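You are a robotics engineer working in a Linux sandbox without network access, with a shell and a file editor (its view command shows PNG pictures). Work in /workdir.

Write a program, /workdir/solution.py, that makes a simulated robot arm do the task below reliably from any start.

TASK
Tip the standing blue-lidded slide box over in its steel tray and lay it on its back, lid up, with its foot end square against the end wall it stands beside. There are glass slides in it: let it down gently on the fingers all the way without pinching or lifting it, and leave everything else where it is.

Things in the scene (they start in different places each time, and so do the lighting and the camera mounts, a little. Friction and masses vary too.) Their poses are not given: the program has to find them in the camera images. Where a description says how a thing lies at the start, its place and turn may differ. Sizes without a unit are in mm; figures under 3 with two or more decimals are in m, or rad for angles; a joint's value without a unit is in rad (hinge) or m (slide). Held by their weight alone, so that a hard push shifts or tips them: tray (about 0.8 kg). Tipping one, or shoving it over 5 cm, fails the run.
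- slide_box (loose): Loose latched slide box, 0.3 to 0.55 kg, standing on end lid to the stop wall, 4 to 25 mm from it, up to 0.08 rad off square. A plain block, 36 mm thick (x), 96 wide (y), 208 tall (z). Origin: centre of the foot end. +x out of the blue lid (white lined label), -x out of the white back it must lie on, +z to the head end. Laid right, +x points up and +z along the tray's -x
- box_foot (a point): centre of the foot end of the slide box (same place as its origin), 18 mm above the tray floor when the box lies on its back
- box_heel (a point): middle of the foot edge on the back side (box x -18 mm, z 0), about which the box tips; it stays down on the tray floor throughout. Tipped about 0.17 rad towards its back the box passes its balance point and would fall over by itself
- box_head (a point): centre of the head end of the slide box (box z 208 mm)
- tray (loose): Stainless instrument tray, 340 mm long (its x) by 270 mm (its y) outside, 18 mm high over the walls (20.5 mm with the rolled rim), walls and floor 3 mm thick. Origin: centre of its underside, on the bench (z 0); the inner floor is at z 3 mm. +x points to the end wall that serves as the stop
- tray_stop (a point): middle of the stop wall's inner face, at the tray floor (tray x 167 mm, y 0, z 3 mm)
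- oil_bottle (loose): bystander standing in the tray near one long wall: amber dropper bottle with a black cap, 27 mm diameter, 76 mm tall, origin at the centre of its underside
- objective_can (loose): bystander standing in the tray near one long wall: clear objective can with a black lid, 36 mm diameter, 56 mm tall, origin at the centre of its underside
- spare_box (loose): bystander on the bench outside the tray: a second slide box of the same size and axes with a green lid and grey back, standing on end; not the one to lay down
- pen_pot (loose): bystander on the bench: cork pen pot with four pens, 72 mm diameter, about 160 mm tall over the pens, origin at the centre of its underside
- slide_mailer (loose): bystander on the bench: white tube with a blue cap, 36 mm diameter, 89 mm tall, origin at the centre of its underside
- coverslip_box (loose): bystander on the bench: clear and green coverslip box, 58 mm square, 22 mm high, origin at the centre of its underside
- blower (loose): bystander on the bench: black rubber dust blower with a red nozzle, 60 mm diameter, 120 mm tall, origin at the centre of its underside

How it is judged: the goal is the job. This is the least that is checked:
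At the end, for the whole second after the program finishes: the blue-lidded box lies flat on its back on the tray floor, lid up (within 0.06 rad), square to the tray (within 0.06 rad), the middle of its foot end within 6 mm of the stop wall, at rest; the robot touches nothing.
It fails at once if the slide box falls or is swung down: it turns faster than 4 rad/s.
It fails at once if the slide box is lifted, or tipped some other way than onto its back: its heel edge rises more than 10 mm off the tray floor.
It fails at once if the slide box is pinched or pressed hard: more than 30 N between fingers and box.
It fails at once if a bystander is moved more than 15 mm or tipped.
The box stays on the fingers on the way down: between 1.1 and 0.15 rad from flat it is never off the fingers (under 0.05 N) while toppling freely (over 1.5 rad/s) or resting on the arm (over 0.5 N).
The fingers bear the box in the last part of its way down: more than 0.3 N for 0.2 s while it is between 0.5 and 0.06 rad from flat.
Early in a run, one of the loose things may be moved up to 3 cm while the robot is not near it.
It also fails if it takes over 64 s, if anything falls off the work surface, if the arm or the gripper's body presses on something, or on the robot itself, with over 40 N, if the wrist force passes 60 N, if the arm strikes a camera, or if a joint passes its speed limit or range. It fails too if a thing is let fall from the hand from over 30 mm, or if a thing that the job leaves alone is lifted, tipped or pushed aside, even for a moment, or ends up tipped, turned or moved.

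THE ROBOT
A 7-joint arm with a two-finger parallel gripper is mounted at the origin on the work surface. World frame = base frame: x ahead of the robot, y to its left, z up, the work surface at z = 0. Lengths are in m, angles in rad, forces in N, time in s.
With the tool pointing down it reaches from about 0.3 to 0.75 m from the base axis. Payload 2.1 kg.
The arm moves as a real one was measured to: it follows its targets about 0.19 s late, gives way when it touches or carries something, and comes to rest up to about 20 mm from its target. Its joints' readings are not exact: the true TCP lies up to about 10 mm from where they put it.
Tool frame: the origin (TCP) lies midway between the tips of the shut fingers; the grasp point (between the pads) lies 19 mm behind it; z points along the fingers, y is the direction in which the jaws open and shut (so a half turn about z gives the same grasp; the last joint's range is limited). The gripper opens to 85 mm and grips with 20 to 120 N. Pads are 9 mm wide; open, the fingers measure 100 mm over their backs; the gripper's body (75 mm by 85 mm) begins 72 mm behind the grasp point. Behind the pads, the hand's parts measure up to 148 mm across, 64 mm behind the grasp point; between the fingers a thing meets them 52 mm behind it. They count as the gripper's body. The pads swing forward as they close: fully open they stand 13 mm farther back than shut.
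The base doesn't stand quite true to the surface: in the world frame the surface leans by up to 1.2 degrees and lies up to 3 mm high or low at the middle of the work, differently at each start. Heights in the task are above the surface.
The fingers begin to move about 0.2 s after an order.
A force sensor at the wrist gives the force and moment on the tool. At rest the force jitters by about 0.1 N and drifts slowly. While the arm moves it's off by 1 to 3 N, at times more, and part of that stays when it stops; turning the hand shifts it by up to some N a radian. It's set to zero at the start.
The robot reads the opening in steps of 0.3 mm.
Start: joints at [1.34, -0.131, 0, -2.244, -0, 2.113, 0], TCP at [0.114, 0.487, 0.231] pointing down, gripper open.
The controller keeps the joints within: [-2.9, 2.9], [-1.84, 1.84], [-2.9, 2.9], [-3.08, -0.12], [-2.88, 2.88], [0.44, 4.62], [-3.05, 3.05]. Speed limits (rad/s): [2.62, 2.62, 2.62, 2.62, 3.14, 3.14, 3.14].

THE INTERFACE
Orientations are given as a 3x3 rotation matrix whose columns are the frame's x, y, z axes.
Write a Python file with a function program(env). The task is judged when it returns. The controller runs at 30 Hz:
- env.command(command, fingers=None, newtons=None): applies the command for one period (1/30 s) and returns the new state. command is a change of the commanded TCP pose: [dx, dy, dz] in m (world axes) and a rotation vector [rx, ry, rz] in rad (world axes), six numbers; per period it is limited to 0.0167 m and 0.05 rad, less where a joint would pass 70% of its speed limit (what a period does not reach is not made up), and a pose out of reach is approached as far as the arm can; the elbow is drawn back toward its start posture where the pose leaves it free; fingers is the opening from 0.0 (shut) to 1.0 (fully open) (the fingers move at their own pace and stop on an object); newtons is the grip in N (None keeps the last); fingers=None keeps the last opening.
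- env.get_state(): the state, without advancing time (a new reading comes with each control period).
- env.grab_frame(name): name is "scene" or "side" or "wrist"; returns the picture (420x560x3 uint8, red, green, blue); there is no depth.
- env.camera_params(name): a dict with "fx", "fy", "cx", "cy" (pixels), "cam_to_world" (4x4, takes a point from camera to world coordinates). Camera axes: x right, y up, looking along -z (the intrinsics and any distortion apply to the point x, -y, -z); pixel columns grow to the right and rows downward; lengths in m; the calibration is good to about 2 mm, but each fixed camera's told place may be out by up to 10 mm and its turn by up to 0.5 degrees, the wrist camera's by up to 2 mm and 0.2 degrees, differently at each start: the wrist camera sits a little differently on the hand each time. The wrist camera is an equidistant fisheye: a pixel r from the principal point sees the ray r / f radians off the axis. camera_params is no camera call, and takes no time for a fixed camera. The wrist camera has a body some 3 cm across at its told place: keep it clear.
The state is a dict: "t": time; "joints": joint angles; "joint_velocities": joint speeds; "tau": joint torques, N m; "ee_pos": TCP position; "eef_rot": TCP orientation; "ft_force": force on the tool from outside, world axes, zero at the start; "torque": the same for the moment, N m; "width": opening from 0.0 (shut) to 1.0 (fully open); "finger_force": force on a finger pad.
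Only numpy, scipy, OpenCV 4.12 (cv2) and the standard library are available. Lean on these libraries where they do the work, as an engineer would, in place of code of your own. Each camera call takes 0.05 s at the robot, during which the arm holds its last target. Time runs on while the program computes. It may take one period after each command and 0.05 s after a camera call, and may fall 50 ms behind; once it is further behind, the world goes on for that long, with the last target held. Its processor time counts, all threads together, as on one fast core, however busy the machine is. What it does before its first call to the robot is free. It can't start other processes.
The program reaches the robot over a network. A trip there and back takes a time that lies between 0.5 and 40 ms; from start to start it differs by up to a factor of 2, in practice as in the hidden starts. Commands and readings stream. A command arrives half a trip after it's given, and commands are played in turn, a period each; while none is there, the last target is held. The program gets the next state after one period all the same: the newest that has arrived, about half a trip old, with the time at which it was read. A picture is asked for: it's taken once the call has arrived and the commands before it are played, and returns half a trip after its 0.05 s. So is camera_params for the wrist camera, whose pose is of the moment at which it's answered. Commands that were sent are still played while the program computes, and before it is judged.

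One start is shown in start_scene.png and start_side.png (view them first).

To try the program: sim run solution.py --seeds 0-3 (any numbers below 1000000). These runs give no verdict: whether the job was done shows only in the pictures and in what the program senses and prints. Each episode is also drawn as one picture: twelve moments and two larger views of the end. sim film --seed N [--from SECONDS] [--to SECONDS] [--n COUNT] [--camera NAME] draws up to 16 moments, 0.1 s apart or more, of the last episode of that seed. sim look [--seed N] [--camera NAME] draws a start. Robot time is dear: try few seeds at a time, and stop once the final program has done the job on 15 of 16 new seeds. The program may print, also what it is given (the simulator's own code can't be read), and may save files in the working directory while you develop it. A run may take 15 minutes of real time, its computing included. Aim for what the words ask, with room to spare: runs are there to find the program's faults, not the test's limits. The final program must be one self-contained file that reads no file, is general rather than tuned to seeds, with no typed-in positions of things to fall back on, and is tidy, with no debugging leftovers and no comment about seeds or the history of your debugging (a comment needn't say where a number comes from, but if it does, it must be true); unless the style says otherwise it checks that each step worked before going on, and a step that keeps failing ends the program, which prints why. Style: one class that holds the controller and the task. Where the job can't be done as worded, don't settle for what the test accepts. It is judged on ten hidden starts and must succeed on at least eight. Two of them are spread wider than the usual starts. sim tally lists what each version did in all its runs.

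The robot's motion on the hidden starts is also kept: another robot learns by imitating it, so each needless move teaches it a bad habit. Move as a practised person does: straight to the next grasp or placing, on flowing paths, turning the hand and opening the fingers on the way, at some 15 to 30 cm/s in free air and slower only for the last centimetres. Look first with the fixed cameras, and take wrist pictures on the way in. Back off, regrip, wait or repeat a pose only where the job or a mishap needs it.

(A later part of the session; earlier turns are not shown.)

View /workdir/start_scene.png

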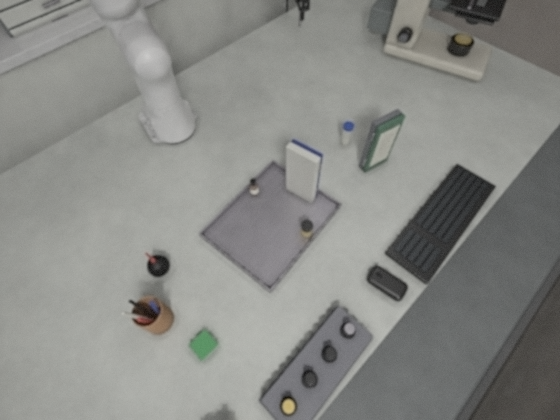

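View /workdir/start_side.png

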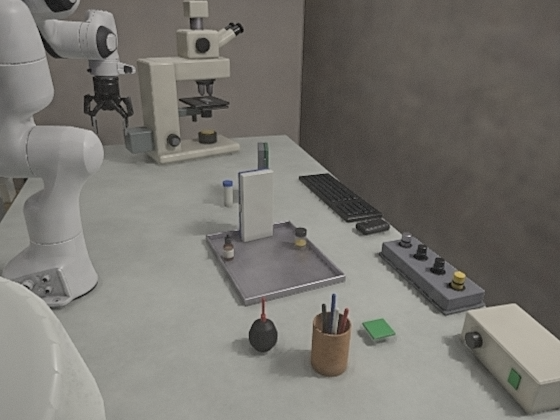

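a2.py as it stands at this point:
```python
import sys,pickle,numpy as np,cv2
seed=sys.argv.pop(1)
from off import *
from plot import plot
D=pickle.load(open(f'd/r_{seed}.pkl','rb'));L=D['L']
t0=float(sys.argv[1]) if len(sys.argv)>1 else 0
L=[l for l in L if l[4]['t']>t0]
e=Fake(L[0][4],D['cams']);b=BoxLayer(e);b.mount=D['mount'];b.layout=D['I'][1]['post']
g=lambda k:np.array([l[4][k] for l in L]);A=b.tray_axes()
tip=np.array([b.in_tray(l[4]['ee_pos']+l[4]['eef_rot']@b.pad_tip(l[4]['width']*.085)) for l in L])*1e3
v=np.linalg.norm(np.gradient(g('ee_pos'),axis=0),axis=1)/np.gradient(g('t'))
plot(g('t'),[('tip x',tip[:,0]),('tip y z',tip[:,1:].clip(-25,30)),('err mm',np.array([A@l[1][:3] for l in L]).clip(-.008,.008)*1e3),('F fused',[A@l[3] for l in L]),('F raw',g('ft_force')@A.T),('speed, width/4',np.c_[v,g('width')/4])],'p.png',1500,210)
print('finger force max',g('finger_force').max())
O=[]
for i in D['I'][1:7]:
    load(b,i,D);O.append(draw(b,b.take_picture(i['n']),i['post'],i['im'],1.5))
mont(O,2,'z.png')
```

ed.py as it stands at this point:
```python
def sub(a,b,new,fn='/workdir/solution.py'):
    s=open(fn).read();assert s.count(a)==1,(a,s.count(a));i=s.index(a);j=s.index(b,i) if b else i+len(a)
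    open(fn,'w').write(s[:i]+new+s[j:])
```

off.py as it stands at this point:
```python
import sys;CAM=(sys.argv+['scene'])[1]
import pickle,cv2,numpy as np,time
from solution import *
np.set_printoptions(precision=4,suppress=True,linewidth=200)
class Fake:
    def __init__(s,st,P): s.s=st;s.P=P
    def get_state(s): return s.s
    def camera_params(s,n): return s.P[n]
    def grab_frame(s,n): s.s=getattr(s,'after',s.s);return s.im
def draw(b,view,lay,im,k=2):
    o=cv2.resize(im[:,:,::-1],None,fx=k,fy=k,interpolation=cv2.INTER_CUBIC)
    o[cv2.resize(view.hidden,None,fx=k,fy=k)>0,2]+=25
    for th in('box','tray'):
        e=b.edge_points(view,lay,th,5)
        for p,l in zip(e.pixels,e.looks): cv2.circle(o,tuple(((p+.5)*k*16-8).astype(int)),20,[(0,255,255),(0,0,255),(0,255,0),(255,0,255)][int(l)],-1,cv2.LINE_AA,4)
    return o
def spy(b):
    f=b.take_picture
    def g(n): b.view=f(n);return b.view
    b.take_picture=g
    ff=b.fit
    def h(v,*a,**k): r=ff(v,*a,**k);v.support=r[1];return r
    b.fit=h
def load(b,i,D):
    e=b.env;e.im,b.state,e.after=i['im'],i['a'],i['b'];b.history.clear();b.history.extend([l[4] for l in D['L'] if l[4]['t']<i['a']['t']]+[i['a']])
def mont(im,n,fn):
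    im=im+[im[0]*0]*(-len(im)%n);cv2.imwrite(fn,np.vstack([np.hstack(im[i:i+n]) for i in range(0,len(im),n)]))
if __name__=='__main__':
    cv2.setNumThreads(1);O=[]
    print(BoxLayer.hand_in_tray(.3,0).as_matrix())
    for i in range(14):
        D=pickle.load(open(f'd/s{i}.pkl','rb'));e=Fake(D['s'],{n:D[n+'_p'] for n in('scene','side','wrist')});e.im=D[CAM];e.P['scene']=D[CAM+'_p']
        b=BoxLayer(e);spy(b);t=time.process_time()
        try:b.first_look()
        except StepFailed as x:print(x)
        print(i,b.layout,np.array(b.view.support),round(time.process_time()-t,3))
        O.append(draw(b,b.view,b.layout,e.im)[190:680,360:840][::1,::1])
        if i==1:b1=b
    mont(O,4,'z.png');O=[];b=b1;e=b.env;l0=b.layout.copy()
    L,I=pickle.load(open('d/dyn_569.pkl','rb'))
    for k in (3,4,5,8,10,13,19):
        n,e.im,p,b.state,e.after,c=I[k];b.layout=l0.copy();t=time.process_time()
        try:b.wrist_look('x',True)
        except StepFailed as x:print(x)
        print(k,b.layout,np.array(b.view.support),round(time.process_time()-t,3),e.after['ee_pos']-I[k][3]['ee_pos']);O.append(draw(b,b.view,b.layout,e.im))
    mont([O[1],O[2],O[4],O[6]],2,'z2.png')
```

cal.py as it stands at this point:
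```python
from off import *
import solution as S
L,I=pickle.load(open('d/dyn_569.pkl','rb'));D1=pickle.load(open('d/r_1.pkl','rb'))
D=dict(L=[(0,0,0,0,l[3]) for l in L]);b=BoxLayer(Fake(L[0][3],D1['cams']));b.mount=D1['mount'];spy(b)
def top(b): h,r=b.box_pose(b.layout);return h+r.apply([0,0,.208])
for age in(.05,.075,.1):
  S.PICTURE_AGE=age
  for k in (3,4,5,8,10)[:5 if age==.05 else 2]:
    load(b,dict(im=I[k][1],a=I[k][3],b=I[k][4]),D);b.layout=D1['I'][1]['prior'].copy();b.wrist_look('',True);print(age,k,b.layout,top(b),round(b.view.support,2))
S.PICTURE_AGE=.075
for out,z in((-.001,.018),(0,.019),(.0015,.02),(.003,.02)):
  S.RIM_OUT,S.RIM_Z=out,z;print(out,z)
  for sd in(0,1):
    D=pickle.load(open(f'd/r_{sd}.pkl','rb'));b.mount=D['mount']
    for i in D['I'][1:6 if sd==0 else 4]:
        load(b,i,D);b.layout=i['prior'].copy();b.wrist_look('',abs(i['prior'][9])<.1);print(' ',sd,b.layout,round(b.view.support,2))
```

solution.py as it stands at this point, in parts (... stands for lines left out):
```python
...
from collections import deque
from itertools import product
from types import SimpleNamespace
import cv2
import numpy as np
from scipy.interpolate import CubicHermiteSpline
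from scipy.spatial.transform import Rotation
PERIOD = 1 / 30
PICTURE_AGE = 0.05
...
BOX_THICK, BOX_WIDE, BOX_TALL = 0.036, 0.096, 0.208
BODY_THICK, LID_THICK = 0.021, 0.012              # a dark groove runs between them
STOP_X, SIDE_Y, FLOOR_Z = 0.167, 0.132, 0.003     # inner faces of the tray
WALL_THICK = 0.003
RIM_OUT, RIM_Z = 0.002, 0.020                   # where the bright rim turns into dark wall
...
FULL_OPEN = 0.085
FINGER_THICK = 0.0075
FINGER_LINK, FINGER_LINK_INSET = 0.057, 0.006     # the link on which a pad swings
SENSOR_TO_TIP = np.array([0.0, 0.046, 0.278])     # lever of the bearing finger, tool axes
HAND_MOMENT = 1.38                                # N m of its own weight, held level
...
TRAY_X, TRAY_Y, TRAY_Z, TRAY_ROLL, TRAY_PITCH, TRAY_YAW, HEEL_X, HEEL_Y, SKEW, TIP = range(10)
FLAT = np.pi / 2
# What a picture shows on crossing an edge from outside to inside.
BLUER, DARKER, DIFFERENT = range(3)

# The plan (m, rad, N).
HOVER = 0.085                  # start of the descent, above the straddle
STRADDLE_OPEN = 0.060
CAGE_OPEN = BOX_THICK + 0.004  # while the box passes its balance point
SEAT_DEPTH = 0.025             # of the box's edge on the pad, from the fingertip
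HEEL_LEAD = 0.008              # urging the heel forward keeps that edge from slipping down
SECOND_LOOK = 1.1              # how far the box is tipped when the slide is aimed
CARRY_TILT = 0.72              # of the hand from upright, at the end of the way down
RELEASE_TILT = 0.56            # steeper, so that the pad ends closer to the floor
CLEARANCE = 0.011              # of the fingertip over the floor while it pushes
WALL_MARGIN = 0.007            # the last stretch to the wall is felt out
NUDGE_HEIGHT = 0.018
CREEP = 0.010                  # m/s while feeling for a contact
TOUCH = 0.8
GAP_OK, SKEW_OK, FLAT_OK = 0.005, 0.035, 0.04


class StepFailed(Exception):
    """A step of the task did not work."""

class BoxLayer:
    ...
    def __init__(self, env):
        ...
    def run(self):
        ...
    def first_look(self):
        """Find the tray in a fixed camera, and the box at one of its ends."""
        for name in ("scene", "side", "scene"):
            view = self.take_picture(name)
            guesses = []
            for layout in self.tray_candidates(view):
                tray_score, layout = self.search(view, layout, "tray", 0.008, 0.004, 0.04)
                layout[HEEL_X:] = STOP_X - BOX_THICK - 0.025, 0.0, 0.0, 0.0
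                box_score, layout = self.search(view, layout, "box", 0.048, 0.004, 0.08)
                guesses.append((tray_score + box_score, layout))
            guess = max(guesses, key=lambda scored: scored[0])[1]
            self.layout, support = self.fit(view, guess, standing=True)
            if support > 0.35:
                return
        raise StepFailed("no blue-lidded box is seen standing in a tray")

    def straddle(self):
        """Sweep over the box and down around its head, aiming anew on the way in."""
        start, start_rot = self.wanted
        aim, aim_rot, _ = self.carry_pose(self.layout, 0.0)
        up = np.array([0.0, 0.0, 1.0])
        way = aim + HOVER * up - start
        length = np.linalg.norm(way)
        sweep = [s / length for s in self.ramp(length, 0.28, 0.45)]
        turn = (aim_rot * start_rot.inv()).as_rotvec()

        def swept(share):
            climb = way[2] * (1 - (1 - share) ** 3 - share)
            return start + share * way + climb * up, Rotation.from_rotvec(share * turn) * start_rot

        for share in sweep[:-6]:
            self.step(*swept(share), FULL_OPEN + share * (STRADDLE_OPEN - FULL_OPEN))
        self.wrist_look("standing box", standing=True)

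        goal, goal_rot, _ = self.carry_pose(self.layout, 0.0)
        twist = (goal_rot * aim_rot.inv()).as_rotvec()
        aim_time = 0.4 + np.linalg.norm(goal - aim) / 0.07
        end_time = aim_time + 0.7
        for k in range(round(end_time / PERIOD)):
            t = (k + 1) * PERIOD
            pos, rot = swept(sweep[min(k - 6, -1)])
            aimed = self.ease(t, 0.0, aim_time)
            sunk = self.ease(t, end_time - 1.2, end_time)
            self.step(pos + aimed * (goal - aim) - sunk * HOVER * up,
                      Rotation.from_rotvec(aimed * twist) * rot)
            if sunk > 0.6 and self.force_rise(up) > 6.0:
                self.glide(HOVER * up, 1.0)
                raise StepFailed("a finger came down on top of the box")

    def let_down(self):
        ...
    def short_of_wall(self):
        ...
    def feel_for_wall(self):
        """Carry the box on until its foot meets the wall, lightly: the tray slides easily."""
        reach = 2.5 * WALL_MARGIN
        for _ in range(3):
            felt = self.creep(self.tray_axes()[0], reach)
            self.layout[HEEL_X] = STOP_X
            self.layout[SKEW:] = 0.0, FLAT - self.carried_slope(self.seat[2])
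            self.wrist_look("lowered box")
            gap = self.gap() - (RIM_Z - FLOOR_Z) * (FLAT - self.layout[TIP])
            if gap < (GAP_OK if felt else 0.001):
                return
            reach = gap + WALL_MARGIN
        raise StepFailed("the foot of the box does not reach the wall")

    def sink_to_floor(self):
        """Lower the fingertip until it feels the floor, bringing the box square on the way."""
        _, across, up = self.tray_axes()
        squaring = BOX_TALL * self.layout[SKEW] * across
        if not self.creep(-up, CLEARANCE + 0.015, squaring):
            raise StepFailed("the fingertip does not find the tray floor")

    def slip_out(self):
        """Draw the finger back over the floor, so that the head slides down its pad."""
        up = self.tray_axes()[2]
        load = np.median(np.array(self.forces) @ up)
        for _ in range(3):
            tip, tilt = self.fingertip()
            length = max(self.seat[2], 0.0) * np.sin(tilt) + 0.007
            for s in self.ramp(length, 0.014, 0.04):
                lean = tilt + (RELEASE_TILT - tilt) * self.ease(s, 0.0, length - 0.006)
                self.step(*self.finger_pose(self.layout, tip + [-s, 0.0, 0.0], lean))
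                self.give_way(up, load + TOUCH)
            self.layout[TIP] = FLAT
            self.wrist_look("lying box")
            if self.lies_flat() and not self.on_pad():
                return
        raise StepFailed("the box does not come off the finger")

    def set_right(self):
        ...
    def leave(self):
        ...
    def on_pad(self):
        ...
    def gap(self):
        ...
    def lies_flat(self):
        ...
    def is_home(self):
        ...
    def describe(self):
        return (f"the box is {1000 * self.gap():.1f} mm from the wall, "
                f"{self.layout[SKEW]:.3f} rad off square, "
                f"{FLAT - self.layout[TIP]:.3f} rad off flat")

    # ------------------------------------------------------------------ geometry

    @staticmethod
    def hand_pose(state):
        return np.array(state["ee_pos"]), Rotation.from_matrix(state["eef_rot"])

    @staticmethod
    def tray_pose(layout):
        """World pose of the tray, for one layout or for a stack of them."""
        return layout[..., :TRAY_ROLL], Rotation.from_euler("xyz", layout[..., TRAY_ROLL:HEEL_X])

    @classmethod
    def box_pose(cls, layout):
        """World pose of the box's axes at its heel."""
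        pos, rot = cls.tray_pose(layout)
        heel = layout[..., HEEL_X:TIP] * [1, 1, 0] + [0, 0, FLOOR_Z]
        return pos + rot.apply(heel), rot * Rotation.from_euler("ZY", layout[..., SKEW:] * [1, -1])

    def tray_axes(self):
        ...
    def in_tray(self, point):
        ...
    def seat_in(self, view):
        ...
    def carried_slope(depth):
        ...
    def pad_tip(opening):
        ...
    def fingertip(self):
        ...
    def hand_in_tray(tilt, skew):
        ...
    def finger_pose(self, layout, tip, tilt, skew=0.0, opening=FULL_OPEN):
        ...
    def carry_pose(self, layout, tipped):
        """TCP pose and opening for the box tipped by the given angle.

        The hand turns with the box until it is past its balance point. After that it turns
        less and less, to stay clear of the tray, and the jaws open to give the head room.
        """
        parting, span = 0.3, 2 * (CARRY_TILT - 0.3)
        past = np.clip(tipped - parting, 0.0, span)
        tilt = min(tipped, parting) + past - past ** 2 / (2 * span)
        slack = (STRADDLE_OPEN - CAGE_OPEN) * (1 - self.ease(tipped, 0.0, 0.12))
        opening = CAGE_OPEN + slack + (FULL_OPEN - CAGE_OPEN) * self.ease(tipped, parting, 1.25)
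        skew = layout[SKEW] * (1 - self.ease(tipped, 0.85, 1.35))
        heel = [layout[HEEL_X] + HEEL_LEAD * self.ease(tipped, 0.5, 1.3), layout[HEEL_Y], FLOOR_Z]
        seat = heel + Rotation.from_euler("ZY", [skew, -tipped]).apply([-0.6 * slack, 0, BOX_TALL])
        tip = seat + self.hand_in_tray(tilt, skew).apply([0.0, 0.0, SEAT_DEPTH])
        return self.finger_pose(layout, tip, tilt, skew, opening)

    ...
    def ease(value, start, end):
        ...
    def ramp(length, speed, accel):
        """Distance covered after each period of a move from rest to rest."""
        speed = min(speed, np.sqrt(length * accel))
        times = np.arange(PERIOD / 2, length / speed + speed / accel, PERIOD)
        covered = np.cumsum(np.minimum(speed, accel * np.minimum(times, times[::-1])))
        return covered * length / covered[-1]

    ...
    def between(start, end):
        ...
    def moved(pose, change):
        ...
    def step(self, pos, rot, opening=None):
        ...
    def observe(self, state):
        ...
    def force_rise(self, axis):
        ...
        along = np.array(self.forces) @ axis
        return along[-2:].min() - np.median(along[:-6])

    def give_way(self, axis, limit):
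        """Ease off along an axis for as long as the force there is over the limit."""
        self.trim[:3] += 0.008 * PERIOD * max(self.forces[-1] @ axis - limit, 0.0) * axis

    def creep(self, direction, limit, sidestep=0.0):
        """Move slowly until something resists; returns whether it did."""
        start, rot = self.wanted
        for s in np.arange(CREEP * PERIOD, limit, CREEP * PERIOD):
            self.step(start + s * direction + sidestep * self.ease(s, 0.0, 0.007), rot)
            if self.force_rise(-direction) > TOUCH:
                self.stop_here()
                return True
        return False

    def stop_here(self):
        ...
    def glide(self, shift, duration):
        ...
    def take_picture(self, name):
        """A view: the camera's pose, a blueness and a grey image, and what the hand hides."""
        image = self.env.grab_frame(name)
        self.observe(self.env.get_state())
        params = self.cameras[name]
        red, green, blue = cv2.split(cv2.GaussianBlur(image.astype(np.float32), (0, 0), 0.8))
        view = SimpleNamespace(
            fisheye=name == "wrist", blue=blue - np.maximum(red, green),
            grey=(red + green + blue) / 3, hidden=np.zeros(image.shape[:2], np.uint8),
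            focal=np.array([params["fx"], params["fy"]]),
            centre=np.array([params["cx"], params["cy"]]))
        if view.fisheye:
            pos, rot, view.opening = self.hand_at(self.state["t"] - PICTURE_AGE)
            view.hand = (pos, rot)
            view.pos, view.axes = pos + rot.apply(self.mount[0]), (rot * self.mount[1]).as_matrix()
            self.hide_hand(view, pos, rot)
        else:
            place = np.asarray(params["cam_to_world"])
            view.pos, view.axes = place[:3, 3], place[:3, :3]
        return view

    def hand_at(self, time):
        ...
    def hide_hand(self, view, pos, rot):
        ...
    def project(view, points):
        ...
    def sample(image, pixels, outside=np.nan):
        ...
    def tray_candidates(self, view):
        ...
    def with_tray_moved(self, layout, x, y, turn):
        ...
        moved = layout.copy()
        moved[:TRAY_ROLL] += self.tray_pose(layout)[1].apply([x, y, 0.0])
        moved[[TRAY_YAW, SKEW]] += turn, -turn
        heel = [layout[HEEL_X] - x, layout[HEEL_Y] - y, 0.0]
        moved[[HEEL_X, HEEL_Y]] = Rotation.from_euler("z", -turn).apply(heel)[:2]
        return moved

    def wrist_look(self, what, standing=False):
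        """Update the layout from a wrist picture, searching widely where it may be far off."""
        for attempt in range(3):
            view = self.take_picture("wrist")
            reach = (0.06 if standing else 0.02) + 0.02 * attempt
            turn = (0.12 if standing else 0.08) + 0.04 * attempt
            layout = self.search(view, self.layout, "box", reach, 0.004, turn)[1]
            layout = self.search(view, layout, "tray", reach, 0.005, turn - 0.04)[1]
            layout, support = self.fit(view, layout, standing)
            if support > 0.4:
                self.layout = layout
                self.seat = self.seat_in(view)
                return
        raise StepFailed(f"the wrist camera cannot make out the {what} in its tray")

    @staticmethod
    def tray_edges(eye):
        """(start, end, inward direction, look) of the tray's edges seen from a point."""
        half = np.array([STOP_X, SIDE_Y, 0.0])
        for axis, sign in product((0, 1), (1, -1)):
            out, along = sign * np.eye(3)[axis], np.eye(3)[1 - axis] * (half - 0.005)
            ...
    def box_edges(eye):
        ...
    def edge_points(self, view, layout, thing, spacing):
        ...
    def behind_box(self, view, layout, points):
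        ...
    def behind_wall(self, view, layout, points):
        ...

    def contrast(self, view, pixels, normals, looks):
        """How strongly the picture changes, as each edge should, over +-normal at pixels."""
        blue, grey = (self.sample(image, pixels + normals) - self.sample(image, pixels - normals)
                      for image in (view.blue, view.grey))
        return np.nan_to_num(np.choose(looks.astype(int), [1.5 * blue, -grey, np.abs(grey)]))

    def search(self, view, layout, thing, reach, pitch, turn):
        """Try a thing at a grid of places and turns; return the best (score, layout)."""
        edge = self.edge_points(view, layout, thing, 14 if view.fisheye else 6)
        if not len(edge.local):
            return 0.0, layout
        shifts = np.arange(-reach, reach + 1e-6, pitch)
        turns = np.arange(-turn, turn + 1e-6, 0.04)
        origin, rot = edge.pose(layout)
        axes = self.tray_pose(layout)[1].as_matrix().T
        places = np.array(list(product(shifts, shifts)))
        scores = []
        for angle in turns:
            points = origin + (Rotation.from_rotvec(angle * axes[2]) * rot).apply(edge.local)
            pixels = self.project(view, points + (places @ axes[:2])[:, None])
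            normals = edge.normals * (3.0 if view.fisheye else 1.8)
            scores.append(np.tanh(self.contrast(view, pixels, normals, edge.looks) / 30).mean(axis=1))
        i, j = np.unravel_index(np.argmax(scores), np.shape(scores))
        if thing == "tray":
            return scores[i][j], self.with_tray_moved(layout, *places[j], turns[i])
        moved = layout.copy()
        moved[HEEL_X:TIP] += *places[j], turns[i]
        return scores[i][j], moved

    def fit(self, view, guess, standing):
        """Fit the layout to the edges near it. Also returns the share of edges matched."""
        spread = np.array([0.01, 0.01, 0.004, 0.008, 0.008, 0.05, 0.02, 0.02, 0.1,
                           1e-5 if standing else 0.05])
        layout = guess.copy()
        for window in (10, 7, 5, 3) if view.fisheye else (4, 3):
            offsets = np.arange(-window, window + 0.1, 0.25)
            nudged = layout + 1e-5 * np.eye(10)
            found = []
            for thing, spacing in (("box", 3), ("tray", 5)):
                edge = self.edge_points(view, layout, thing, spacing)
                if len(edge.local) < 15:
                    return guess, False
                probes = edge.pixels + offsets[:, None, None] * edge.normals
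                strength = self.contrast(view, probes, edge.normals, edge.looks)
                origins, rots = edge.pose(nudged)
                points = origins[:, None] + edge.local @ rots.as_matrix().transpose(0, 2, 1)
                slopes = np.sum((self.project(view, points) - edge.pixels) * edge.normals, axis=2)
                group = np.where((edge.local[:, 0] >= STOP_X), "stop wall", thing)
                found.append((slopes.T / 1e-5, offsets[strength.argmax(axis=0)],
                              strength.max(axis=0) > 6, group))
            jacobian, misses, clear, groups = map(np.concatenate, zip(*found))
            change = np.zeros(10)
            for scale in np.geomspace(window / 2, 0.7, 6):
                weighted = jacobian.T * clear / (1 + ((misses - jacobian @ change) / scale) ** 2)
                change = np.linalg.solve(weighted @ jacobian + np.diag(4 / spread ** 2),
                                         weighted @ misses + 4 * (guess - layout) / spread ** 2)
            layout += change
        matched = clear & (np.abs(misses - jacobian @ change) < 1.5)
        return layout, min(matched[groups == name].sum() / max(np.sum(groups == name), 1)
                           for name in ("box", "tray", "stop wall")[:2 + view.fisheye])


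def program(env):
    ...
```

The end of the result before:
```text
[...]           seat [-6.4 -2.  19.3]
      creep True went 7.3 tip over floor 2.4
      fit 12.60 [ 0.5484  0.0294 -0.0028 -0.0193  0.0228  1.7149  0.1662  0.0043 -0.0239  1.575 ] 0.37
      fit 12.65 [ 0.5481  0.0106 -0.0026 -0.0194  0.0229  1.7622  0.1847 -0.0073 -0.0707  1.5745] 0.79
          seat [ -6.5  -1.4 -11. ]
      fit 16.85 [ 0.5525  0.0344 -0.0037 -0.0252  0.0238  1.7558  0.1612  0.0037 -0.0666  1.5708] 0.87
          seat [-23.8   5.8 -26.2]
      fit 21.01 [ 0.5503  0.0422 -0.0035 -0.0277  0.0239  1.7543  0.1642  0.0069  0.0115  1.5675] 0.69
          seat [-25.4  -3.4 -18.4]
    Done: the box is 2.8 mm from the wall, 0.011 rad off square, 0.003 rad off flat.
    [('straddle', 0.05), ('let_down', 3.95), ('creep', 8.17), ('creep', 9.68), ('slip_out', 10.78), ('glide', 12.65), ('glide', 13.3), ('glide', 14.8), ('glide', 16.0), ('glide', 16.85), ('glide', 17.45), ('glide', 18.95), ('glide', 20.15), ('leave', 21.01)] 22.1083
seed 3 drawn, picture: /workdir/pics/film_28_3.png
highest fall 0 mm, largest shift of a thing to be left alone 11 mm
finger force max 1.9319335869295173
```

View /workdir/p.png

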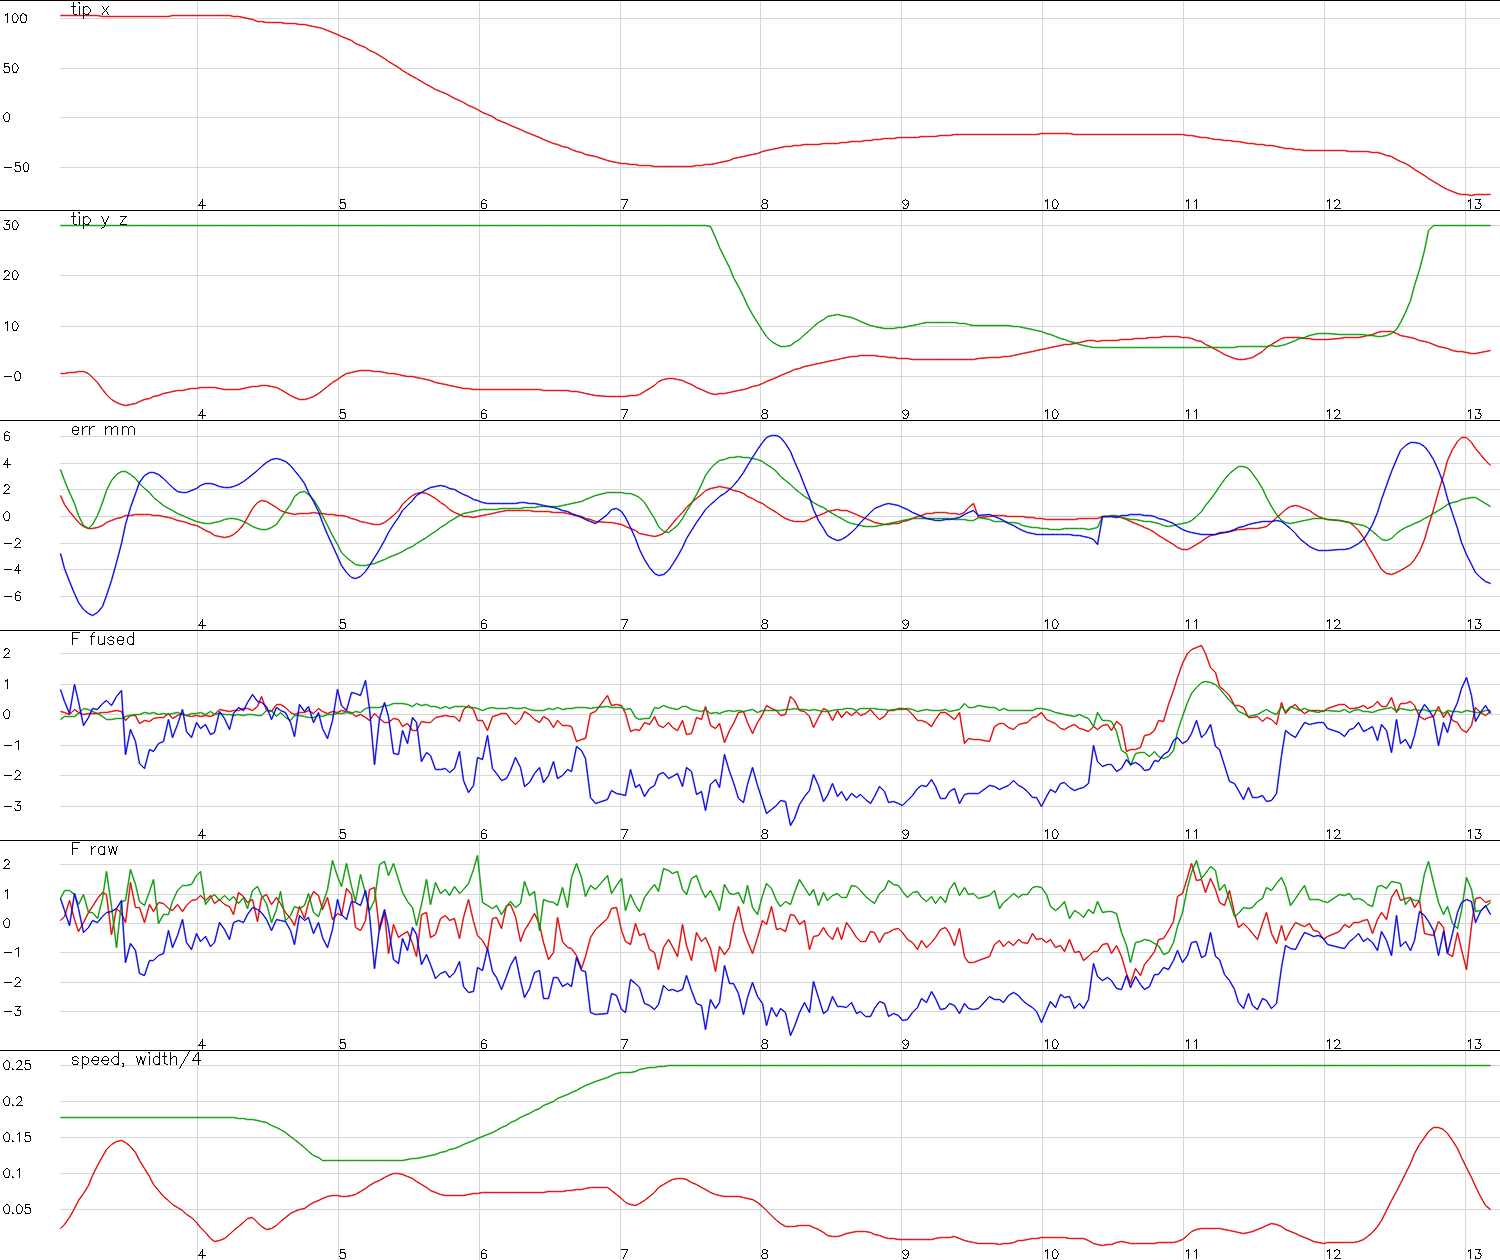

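```bash
cd /workdir; python3 a2.py 3 3
```

View /workdir/z.png

```text
finger force max 3.268857556354874
```

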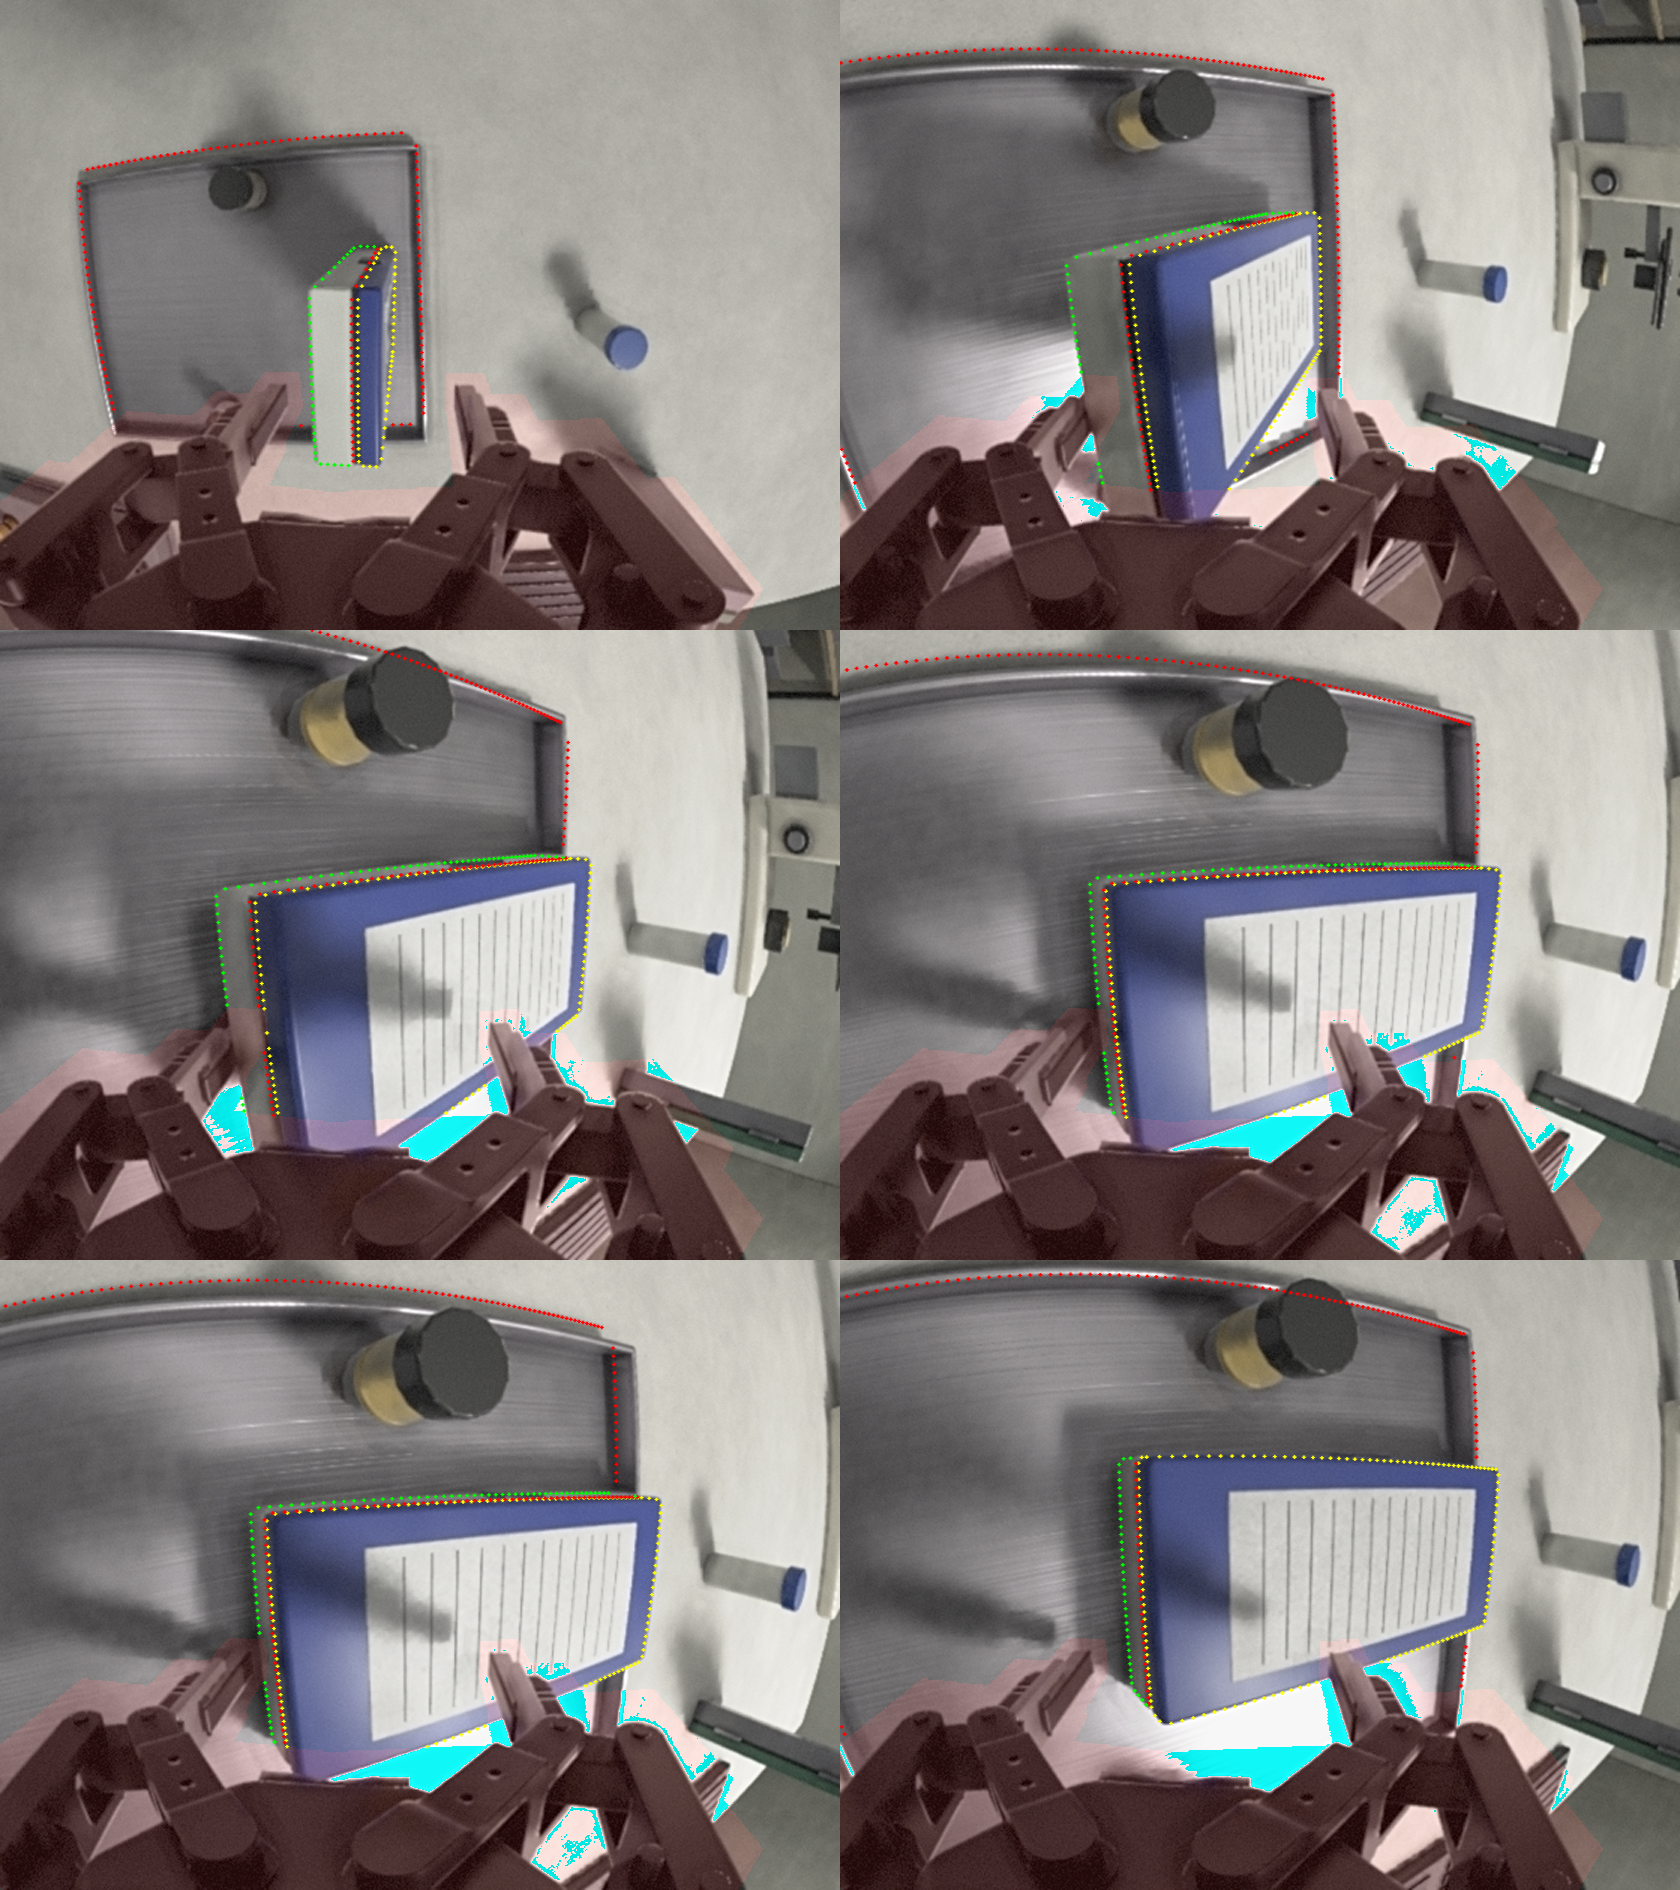

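```bash
cd /workdir; python3 - <<'E'
from ed import sub
sub('''        view = SimpleNamespace(
            fisheye''','            focal=','''        grey = (red + green + blue) / 3
        view = SimpleNamespace(
            fisheye=name == "wrist", blue=blue - np.maximum(red, green), grey=grey,
            hidden=np.zeros(grey.shape, np.uint8),
''')
sub('''            self.hide_hand(view, pos, rot)
''',None,'''            self.hide_hand(view, pos, rot)
            # Sharp edges are to count for more than the soft ones of shadows.
            view.grey = 2 * (grey - 0.9 * cv2.GaussianBlur(grey, (0, 0), 2.5))
''')
sub('    def wrist_look','            layout, support','''    def wrist_look(self, what, standing=False):
        """Update the layout from a wrist picture.

        The look at the standing box searches widely, since things may have been moved. It sees
        the whole tray, so the later, closer looks keep to the tray's turn that it found.
        """
        for attempt in range(3):
            view = self.take_picture("wrist")
            reach = (0.06 if standing else 0.02) + 0.02 * attempt
            layout = self.search(view, self.layout, "box", (reach, 0.004), (0.15, 0.05))[1]
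            if standing:
                layout = self.search(view, layout, "tray", (reach, 0.005), (0.06, 0.03))[1]
                layout = self.search(view, layout, "tray", (0.016, 0.002), (0.04, 0.01))[1]
            else:
                layout = self.search(view, layout, "tray", (reach + 0.004, 0.0015))[1]
''')
sub('"tray", 0.008, 0.004, 0.04)',None,'"tray", (0.008, 0.004), (0.04, 0.04))')
sub('"box", 0.048, 0.004, 0.08)',None,'"box", (0.048, 0.004), (0.08, 0.04))')
sub('    def search(','        edge = ','''    def search(self, view, layout, thing, shift, turn=(0.0, 1.0)):
        """The best (score, layout) over a grid of shifts and turns, each given as (reach, step)."""
''')
sub('        shifts = np.arange(-reach','        origin, rot = edge.pose','''        shifts, turns = (np.arange(-reach, reach + step / 2, step) for reach, step in (shift, turn))
''')
sub('(3.0 if view.fisheye else 1.8)',None,'2.0')
sub('edge.looks) / 30)',None,'edge.looks) / 40)')
sub('(10, 7, 5, 3) if view.fisheye else (4, 3)',None,'(5, 4, 3)')
sub('        spread = np.array(','        layout = guess.copy()','''        spread = np.array([0.01, 0.01, 0.004, 0.008, 0.008, 0.05, 0.02, 0.02, 0.1, 1e-5])
        if not standing:
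            spread[[TRAY_ROLL, TRAY_PITCH, TRAY_YAW, TIP]] = 0.004, 0.004, 0.002, 0.1
''')
sub('''        times = np.arange(PERIOD / 2''','        return covered','''        rise = 1.2 * speed / accel
        times = np.arange(PERIOD / 2, length / speed + rise, PERIOD)
        covered = np.cumsum(cls.ease(np.minimum(times, times[::-1]), 0.0, rise) + 0.03)
''')
sub('''    @staticmethod
    def ramp(length''',None,'''    @classmethod
    def ramp(cls, length''')
sub('self.ease(tipped, 0.85, 1.35)',None,'self.ease(tipped, 0.5, SECOND_LOOK)')
sub('SEAT_DEPTH = 0.025',None,'SEAT_DEPTH = 0.027')
sub('TOUCH = 0.8',None,'WALL_TOUCH, FLOOR_TOUCH = 0.55, 1.2')
sub('load + TOUCH',None,'load + 0.7 * FLOOR_TOUCH')
sub('''                self.step(*self.finger_pose(self.layout, tip + [-s, 0.0, 0.0], lean))''',None,'''                dip = FINGER_THICK * (np.sin(tilt) - np.sin(lean))
                self.step(*self.finger_pose(self.layout, tip - [s, 0.0, dip], lean))''')
sub('def creep(self, direction, limit, sidestep=0.0):\n        """Move slowly until something resists; returns whether it did."""',None,'def creep(self, direction, limit, feeler, touch, sidestep=0.0):\n        """Move slowly until the force along the feeler axis rises; returns whether it did."""')
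sub('self.force_rise(-direction) > TOUCH',None,'self.force_rise(feeler) > touch')
sub('CLEARANCE + 0.015, squaring',None,'CLEARANCE + 0.015, up, FLOOR_TOUCH, squaring')
sub('''        reach = 2.5 * WALL_MARGIN
''','            self.layout[HEEL_X] = STOP_X','''        forward, across, _ = self.tray_axes()
        lever = self.wanted[1].apply(SENSOR_TO_TIP)
        across_lever = np.cross(across, lever) / np.linalg.norm(lever)
        reach = WALL_MARGIN + 0.014
        for _ in range(3):
            felt = self.creep(forward, reach, across_lever, WALL_TOUCH)
''')
sub('WALL_MARGIN = 0.007',None,'WALL_MARGIN = 0.004')
s=open('solution.py').read().replace('sweep[:-6]','sweep[:-8]').replace('min(k - 6, -1)','min(k - 8, -1)');open('solution.py','w').write(s)
s=open('off.py').read().replace("o[cv2.resize(view.hidden,None,fx=k,fy=k)>0,2]+=25","pass");open('off.py','w').write(s)
E
cat > re.py_ <<'E'
import sys;seeds=sys.argv[1:];del sys.argv[1:]
from off import *
cv2.setNumThreads(1);O=[]
for sd in seeds:
    D=pickle.load(open(f'd/r_{sd}.pkl','rb'));b=BoxLayer(Fake(D['L'][0][4],D['cams']));b.mount=D['mount'];spy(b)
    for k,i in enumerate(D['I'][1:5]):
        load(b,i,D);st=abs(i['prior'][9])<.1
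        if st:b.layout=i['prior'].copy()
        else:
            b.layout[9]=i['prior'][9]
            if k==2:b.layout[[6,8]]=.167,0
        t=time.process_time()
        try:b.wrist_look('',st)
        except StepFailed: print('FAIL')
        print(' ',sd,b.layout,round(b.view.support,2),(b.seat*1e3).round(1),round(time.process_time()-t,3));O.append(draw(b,b.view,b.layout,i['im'],1)[:380,:480])
mont(O,4,'z.png')
E
mv re.py_ replay.py; python3 replay.py 0 1 2 3
```

View /workdir/z.png

```text
  0 [ 0.5267 -0.0278  0.0031 -0.0079  0.0053  1.3592  0.1257  0.0129  0.0363 -0.    ] 0.69 [ 39.   -5.4 -60.9] 0.053
  0 [ 0.5092 -0.0214 -0.002  -0.0097  0.0046  1.3605  0.1349  0.0121  0.0729  1.0114] 0.45 [-8.5 -1.6 14.8] 0.022
  0 [ 0.5088 -0.0178 -0.0008 -0.0087  0.0021  1.3621  0.1667  0.0155  0.0081  1.4713] 0.76 [-8.9 -1.  16.7] 0.023
  0 [ 0.5105 -0.0179 -0.0002 -0.0103 -0.0009  1.3643  0.1666  0.0162  0.0206  1.5721] 0.68 [ -5.4  -2.3 -11. ] 0.023
  1 [ 0.6416  0.0625  0.0014  0.0036  0.0188  2.0031  0.1152 -0.0022 -0.0089 -0.    ] 0.73 [ 18.3  -5.7 -61.9] 0.055
  1 [ 0.6256  0.0665 -0.0075  0.005   0.0186  2.0043  0.117  -0.0045  0.0399  1.0347] 0.83 [-3.6 -3.9 14.3] 0.024
  1 [ 0.6248  0.0687 -0.0061  0.0065  0.0176  2.0047  0.1656 -0.0004  0.0314  1.4612] 0.8 [-1.4 -3.7 13.6] 0.025
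  1 [ 0.626   0.0684 -0.0052  0.0062  0.0134  2.0072  0.1663  0.0001  0.0025  1.5651] 0.85 [ -2.7  -3.1 -11.5] 0.026
  2 [ 0.566   0.0344 -0.0024 -0.0077  0.013   1.3991  0.1166  0.0073 -0.0682 -0.    ] 0.73 [ 40.2  -3.8 -65.1] 0.052
  2 [ 0.5497  0.0487 -0.0098 -0.0078  0.0142  1.3989  0.1276  0.007  -0.0331  1.0317] 0.5 [-13.    4.6   9.4] 0.024
  2 [ 0.5497  0.0596 -0.0108 -0.0082  0.0125  1.4001  0.1705  0.0106  0.0104  1.3849] 0.47 [-15.6  16.3   6.3] 0.024
  2 [ 0.5507  0.057  -0.0092 -0.0072  0.0101  1.4016  0.1552  0.0054  0.011   1.5639] 0.66 [ -6.4  -3.6 -17.2] 0.024
FAIL
  3 [ 0.5476  0.022  -0.0014 -0.0016 -0.0027  1.7364  0.1177 -0.0061 -0.066   0.    ] 0.3 [0. 0. 0.] 0.257
  3 [ 0.554   0.0211 -0.0057 -0.0019 -0.0044  1.7386  0.1177  0.0019 -0.0033  1.014 ] 0.54 [-7.  -2.3 22.1] 0.024
  3 [ 0.5532  0.0259 -0.0082 -0.0026 -0.0059  1.7398  0.1686  0.0047  0.0241  1.4058] 0.83 [-6.8 -1.8 20.3] 0.022
  3 [ 0.5526  0.0309 -0.0081 -0.0048 -0.0093  1.7429  0.1653  0.0046 -0.052   1.5413] 0.84 [ -6.9  -1.6 -10. ] 0.023
```

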